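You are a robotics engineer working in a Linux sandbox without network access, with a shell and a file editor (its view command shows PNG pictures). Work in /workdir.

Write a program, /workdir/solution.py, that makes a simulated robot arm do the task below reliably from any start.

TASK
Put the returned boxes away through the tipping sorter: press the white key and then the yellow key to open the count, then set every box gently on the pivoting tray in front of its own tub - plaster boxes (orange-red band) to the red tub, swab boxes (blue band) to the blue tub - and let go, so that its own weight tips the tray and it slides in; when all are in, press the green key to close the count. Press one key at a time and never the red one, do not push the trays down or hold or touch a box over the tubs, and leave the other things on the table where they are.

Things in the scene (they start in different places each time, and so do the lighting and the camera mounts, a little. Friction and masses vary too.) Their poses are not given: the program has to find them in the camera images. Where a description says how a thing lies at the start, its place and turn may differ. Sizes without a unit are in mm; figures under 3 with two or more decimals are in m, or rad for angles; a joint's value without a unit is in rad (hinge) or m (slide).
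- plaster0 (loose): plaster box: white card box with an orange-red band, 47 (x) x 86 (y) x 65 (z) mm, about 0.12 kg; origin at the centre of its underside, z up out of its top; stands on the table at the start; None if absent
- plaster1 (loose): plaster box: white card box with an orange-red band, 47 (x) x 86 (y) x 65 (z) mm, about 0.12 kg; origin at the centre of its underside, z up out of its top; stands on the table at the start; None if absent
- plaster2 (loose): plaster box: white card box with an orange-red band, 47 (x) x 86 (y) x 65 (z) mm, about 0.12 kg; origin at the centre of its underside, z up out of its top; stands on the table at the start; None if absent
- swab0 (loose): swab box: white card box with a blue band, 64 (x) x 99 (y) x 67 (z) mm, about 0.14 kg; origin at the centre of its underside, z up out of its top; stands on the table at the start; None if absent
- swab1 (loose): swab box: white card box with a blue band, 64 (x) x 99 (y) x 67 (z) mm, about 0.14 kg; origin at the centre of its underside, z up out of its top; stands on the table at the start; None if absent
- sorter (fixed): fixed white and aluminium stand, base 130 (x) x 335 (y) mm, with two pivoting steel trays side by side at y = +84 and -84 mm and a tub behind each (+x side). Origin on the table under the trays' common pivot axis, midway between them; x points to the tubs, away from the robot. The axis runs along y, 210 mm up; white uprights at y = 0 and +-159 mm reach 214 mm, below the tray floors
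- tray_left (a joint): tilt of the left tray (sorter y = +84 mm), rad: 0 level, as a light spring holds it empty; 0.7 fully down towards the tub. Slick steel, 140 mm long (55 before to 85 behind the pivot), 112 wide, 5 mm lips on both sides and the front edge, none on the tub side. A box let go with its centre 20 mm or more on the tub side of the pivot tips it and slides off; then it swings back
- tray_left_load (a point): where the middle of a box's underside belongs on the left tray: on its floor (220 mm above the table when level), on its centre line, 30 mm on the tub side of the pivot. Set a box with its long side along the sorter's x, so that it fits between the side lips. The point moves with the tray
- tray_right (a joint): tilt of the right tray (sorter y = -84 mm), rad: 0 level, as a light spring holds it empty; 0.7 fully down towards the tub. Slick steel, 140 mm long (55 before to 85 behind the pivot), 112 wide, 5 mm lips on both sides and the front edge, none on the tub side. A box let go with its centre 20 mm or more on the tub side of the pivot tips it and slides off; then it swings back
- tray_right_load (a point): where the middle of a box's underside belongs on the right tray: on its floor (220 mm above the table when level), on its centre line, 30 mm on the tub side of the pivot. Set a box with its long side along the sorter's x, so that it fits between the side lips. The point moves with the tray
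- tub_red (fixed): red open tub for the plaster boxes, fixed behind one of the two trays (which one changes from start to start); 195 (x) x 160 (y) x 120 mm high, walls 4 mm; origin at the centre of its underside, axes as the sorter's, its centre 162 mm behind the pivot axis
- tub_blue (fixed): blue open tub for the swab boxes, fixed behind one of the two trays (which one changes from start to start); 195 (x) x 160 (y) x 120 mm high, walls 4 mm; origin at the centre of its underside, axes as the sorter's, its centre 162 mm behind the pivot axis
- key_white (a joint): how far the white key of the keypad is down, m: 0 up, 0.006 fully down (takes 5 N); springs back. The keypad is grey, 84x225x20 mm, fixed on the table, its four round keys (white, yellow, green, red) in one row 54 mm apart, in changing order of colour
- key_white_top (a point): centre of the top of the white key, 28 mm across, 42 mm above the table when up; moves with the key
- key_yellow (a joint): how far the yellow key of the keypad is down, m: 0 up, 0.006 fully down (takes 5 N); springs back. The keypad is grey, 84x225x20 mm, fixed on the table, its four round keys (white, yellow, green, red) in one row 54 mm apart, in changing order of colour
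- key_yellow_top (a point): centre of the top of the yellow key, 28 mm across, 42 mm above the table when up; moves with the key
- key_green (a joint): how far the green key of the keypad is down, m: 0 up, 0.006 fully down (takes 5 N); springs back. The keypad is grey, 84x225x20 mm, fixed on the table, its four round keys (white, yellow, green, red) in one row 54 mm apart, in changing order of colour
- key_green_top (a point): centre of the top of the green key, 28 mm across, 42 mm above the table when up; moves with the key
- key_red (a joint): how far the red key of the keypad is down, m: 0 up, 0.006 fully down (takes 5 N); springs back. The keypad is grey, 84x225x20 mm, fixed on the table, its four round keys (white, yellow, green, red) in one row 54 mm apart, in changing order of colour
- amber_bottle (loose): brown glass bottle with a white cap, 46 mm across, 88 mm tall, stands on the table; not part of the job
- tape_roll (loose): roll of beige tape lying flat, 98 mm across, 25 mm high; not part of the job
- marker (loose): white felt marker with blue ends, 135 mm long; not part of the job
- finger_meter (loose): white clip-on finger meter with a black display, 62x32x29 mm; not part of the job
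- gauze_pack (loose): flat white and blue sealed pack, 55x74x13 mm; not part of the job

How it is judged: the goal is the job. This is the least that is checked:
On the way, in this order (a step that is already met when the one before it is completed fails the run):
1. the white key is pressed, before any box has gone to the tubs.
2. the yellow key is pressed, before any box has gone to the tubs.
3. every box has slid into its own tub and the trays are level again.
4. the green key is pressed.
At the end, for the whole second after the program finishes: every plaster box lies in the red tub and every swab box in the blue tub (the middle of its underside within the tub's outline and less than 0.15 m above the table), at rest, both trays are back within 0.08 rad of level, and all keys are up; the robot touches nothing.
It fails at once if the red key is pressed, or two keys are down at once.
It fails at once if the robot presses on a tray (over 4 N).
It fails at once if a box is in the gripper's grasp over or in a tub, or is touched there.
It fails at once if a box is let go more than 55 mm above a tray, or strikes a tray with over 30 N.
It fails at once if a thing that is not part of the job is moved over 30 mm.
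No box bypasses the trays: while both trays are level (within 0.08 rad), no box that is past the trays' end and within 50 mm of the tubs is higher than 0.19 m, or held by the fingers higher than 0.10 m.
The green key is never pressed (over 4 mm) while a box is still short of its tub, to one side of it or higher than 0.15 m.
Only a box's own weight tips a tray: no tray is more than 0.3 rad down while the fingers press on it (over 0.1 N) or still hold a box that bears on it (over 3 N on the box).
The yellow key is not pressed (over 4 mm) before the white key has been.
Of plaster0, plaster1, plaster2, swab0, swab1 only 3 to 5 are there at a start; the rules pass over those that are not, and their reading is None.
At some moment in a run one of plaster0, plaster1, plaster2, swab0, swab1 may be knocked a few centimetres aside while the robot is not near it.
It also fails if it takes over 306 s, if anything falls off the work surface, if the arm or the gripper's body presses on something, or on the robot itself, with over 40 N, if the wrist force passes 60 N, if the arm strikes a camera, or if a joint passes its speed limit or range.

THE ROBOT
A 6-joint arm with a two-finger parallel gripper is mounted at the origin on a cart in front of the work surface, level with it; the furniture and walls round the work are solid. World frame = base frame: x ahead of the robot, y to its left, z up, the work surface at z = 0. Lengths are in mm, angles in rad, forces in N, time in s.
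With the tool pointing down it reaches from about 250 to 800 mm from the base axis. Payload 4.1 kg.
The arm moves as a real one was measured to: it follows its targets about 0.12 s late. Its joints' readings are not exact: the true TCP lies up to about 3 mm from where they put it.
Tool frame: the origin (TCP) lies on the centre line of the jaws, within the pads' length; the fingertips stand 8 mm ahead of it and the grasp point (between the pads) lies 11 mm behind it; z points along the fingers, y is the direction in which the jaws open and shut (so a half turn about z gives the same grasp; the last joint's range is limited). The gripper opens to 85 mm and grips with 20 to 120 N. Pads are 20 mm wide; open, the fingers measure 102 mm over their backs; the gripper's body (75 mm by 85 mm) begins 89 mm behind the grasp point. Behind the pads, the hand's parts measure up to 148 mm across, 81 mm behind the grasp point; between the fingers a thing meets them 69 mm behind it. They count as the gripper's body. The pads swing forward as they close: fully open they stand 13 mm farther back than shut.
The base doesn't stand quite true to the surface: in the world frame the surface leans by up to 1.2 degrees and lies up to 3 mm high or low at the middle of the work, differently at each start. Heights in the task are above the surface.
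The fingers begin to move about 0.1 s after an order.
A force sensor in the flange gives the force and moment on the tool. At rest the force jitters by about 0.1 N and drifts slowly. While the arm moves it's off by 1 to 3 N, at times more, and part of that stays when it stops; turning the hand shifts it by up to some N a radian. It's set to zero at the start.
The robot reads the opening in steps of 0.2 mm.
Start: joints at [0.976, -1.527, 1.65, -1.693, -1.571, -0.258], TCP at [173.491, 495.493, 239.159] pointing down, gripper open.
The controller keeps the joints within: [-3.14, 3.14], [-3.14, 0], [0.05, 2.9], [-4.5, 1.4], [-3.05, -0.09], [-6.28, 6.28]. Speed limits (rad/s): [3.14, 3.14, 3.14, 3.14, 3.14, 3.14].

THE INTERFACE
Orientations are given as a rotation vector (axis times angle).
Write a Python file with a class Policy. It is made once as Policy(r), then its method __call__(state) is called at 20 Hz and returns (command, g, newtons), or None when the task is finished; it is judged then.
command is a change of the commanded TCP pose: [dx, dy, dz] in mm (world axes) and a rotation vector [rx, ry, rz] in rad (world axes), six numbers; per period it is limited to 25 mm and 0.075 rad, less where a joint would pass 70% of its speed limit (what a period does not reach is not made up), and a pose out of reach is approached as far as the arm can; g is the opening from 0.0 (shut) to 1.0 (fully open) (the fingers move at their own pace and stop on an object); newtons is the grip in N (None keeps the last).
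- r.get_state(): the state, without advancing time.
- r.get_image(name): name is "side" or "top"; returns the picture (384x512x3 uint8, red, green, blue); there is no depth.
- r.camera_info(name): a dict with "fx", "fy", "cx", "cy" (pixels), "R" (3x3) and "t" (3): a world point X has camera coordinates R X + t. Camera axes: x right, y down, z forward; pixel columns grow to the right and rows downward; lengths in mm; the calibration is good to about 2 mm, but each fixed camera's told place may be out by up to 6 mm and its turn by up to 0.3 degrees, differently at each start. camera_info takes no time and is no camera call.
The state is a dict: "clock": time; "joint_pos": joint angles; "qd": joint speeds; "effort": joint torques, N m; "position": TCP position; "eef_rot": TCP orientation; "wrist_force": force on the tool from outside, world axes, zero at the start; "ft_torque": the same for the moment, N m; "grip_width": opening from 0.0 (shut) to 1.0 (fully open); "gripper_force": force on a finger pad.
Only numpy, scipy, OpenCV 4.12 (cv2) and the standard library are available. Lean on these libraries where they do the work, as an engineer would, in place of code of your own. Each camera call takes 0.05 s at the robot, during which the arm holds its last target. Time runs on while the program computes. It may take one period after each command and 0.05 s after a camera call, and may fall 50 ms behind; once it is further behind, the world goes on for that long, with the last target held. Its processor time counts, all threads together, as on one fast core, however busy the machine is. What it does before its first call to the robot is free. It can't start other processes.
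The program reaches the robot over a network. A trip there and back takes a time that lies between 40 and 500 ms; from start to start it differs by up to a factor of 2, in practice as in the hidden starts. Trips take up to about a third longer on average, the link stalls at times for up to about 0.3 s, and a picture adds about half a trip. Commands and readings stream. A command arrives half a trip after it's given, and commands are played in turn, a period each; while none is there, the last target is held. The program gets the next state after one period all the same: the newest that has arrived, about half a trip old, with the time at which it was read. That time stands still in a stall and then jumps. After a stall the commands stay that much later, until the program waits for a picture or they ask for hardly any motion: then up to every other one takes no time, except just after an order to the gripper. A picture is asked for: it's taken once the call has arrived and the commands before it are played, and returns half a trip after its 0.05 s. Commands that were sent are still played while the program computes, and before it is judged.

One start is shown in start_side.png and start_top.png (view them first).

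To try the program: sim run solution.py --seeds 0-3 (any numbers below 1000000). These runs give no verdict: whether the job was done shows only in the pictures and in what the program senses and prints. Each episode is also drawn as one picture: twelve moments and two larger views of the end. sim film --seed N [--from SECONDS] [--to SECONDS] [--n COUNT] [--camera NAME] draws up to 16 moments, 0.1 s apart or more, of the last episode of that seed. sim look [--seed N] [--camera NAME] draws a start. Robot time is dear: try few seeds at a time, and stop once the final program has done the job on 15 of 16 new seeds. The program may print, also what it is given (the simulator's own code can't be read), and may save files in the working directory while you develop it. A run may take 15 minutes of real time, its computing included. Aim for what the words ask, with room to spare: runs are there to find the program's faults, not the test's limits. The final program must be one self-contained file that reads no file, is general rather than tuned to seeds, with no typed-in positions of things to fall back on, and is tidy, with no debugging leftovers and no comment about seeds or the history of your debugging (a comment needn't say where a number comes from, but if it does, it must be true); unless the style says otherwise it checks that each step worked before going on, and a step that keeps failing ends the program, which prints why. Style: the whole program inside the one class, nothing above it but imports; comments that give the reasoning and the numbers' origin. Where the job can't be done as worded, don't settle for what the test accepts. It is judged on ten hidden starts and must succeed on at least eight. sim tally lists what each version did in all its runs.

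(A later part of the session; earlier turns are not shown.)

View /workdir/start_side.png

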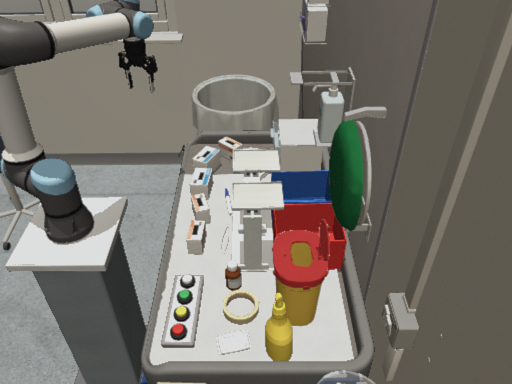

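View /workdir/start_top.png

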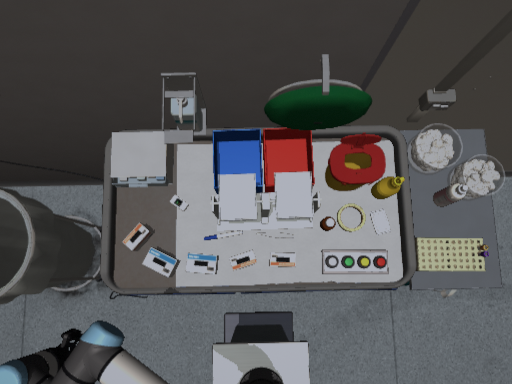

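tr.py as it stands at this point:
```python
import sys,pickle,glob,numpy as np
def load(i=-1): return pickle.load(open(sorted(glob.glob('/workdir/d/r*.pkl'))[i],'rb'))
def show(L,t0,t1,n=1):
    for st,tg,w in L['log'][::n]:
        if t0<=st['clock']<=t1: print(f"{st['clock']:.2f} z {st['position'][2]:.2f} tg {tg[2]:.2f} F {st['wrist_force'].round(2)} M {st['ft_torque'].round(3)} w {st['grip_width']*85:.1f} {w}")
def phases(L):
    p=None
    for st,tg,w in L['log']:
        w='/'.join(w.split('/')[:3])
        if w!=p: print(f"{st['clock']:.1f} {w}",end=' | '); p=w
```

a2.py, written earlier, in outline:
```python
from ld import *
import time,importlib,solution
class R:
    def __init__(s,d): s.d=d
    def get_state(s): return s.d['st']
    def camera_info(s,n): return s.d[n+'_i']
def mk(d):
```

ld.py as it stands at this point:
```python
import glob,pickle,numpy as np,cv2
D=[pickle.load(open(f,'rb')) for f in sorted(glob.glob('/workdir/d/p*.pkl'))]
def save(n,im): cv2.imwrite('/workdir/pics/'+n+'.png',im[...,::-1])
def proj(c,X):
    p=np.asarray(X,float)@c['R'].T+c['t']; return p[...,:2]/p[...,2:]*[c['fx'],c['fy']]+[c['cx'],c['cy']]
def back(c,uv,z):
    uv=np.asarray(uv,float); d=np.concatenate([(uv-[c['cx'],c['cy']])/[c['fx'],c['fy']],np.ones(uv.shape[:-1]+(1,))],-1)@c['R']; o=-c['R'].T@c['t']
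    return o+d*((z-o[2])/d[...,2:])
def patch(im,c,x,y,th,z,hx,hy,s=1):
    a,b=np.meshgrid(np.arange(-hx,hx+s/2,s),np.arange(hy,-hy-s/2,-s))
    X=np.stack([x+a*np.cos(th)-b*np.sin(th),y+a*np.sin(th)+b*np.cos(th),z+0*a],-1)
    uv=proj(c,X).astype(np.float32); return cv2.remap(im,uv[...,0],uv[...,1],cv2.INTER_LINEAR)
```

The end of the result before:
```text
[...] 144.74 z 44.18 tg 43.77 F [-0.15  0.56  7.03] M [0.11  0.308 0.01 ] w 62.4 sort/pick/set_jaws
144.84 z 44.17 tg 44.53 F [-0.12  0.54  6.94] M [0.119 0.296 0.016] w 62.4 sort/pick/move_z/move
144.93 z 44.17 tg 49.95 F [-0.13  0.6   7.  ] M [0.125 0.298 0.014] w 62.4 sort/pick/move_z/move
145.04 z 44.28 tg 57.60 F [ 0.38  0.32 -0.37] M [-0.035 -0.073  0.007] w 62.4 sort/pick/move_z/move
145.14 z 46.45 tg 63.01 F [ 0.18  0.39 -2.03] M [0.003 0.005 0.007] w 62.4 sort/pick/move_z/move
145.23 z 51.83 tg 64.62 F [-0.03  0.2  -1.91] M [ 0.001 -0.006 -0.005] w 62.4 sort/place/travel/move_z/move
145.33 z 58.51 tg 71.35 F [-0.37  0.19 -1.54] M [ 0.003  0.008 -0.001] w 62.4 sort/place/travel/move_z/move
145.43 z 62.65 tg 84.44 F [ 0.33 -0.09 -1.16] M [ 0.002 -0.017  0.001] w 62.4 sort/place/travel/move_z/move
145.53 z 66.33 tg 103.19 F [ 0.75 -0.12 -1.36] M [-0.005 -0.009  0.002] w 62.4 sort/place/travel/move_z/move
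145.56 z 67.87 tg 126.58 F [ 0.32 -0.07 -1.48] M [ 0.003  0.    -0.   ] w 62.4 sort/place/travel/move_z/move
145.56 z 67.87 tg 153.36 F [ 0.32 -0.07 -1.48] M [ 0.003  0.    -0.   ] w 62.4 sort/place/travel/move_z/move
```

```bash
cd /workdir; cat > cal.py <<'E'
from tr import *
from a2 import mk,proj,save
import cv2
def cal(L,H=330,v=True):
    P=mk(dict(st=L['log'][0][0],top_i=L['told']['top']))
    pts=[];seen=[]
    for p in L['pics']:
        if p['name']!='top': continue
        X=p['target']+[0,0,H]; c=P.find_cap(p['im'],X)
        if c is not None: pts.append(X);seen.append(c)
        if v: print(p['where'][:20],p['target'].round(),None if c is None else ((c-proj(P.camera,X)).round(2),(c-proj(p['cam'] if 'cal' not in p['where'] else L['pics'][-1]['cam'],X)).round(2)))
    return P,np.array(pts),np.array(seen)
if __name__=='__main__': cal(load())
E
python3 cal.py; sim film --seed 2 --from 109.7 --to 112 --n 12 --camera side; python3 -c "
from tr import *;from ld import save;import cv2
L=load();ims=[cv2.resize(p['im'][110:230,190:330],None,fx=4,fy=4,interpolation=cv2.INTER_CUBIC) for p in L['pics'] if 'sort/surv' in p['where']]
save('x',np.vstack([np.hstack(ims[:3]),np.hstack(ims[3:6])]))"
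```

View /workdir/pics/x.png

```text
calibrate/picture/se [400. 300. 315.] (array([-1.47, -2.5 ]), array([-0.23, -0.1 ]))
calibrate/picture/se [560. 200. 315.] (array([-0.46, -2.74]), array([0.14, 0.02]))
calibrate/picture/se [560.  -0. 315.] None
calibrate/picture/se [ 560. -200.  315.] (array([ 0.86, -2.21]), array([ 0.02, -0.08]))
calibrate/picture/se [ 400. -250.  315.] (array([ 0.85, -1.4 ]), array([0.07, 0.11]))
calibrate/picture/se [380.   0. 315.] None
find_scene/picture/s [275.   0. 315.] (array([-0.35, -1.68]), array([ 0.01, -0.19]))
find_scene/survey/tr [275.   0. 315.] (array([-0.35, -1.6 ]), array([ 0.02, -0.11]))
touch_far_lid/survey [275.   0. 315.] (array([-0.33, -1.69]), array([ 0.03, -0.2 ]))
sort/survey/picture/ [275.  -0. 315.] (array([-0.36, -1.62]), array([-0.  , -0.13]))
sort/look_closely/pi [286. 311. 150.] (array([-0.94, -1.65]), array([0.16, 0.2 ]))
sort/survey/picture/ [275.   0. 315.] (array([-0.37, -1.72]), array([-0.01, -0.23]))
sort/look_closely/pi [292. 170. 150.] (array([-0.22, -1.37]), array([0.52, 0.29]))
sort/survey/picture/ [275.  -0. 315.] (array([-0.37, -1.66]), array([-0.01, -0.17]))
sort/look_closely/pi [404. 411. 150.] (array([-1.54, -2.32]), array([-0.37, -0.07]))
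sort/survey/picture/ [275.   0. 315.] (array([-0.37, -1.68]), array([-0.01, -0.19]))
sort/look_closely/pi [275.  55. 150.] (array([-0.32, -1.25]), array([0.15, 0.21]))
sort/survey/picture/ [275.  -0. 315.] (array([-0.36, -1.68]), array([ 0.  , -0.19]))
sort/look_closely/pi [295. -80. 150.] (array([-0.72, -1.19]), array([-0.63,  0.13]))
sort/survey/picture/ [275.  -0. 315.] (array([-0.38, -1.64]), array([-0.02, -0.15]))
 [ 417. -378.  315.] (array([ 1.89, -1.44]), array([ 0.6 , -0.08]))
picture: /workdir/pics/part_0_2.png
```

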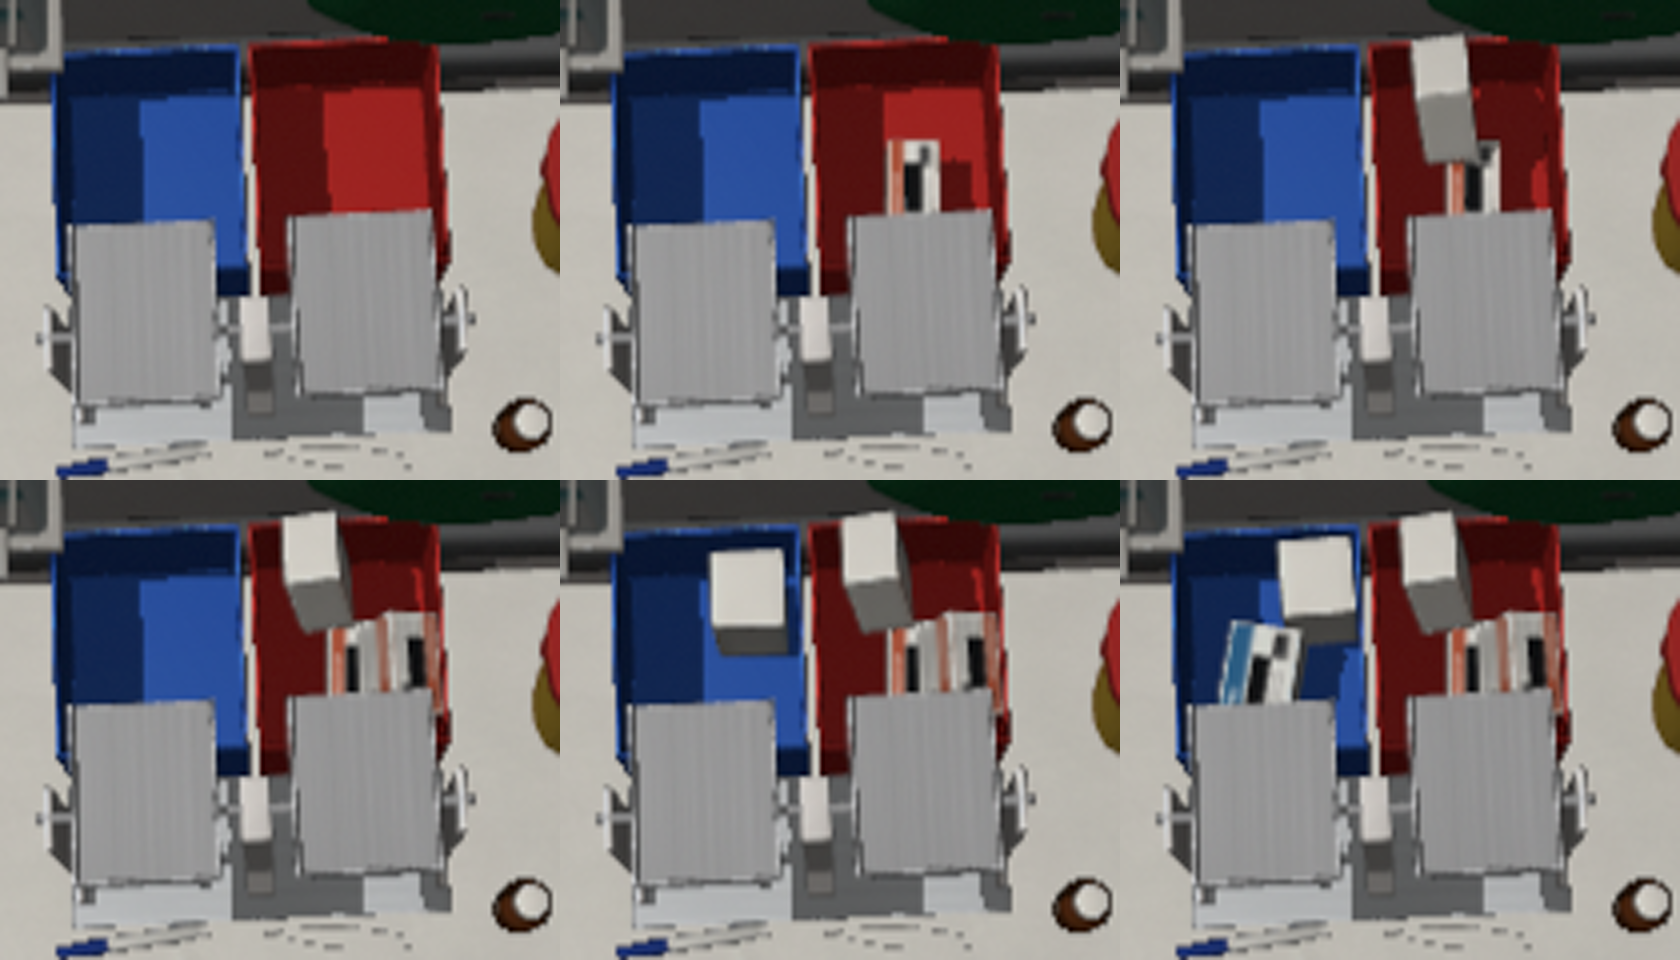

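```bash
cd /workdir; python3 -c "
from cal import *
L=load();P,_,_=cal(L,v=False);r=[];r2=[]
for p in [L['pics'][i] for i in (0,1,2,5,10,12,18)]:
    u,v=proj(P.camera,p['target']+[0,0,330]).round().astype(int); im=p['im'][v-30:v+30,u-30:u+30]
    r.append(cv2.resize(im,None,fx=4,fy=4,interpolation=0)); m=np.clip((im[...,2].astype(int)-im[...,0])*3,0,255).astype(np.uint8); r2.append(cv2.resize(np.dstack([m]*3),None,fx=4,fy=4,interpolation=0)); print(im[30,8:52:3].tolist())
save('x',np.vstack([np.hstack(r),np.hstack(r2)]))"
```

View /workdir/pics/x.png

View /workdir/pics/part_0_2.png

```text
[[105, 142, 166], [132, 170, 194], [133, 170, 194], [132, 169, 194], [132, 169, 193], [131, 168, 192], [131, 168, 192], [130, 168, 192], [130, 168, 192], [130, 168, 192], [116, 152, 176], [69, 95, 112], [38, 52, 60], [36, 50, 59], [22, 21, 22]]
[[120, 127, 129], [104, 141, 164], [127, 167, 192], [122, 160, 185], [122, 160, 185], [122, 160, 185], [121, 159, 184], [120, 158, 183], [121, 159, 184], [120, 157, 183], [119, 157, 182], [92, 126, 147], [54, 74, 86], [37, 51, 60], [25, 31, 35]]
[[160, 160, 159], [151, 152, 154], [103, 140, 164], [127, 166, 192], [112, 151, 176], [112, 151, 176], [112, 150, 176], [113, 150, 176], [112, 150, 175], [111, 150, 175], [111, 149, 174], [111, 149, 174], [97, 132, 155], [61, 83, 98], [84, 91, 96]]
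[[155, 152, 146], [82, 112, 131], [123, 162, 187], [113, 151, 175], [113, 151, 174], [113, 151, 175], [112, 150, 174], [111, 150, 173], [112, 149, 174], [111, 149, 173], [111, 149, 173], [111, 148, 172], [95, 130, 152], [65, 89, 104], [30, 36, 41]]
[[119, 124, 122], [119, 125, 126], [118, 156, 181], [126, 164, 187], [125, 162, 186], [125, 162, 186], [125, 161, 186], [123, 160, 184], [123, 160, 184], [123, 160, 184], [115, 151, 175], [61, 83, 97], [35, 49, 58], [21, 21, 21], [21, 21, 22]]
[[120, 124, 122], [115, 119, 117], [104, 141, 165], [118, 155, 179], [117, 155, 178], [118, 155, 179], [117, 154, 178], [116, 154, 178], [116, 153, 177], [117, 153, 177], [115, 152, 176], [84, 115, 135], [38, 53, 62], [22, 28, 30], [23, 22, 23]]
[[41, 41, 42], [49, 48, 49], [77, 105, 124], [125, 163, 186], [107, 143, 167], [107, 143, 166], [106, 143, 166], [106, 144, 166], [106, 143, 166], [106, 142, 165], [106, 141, 165], [100, 135, 158], [68, 92, 109], [123, 128, 125], [117, 121, 118]]
```

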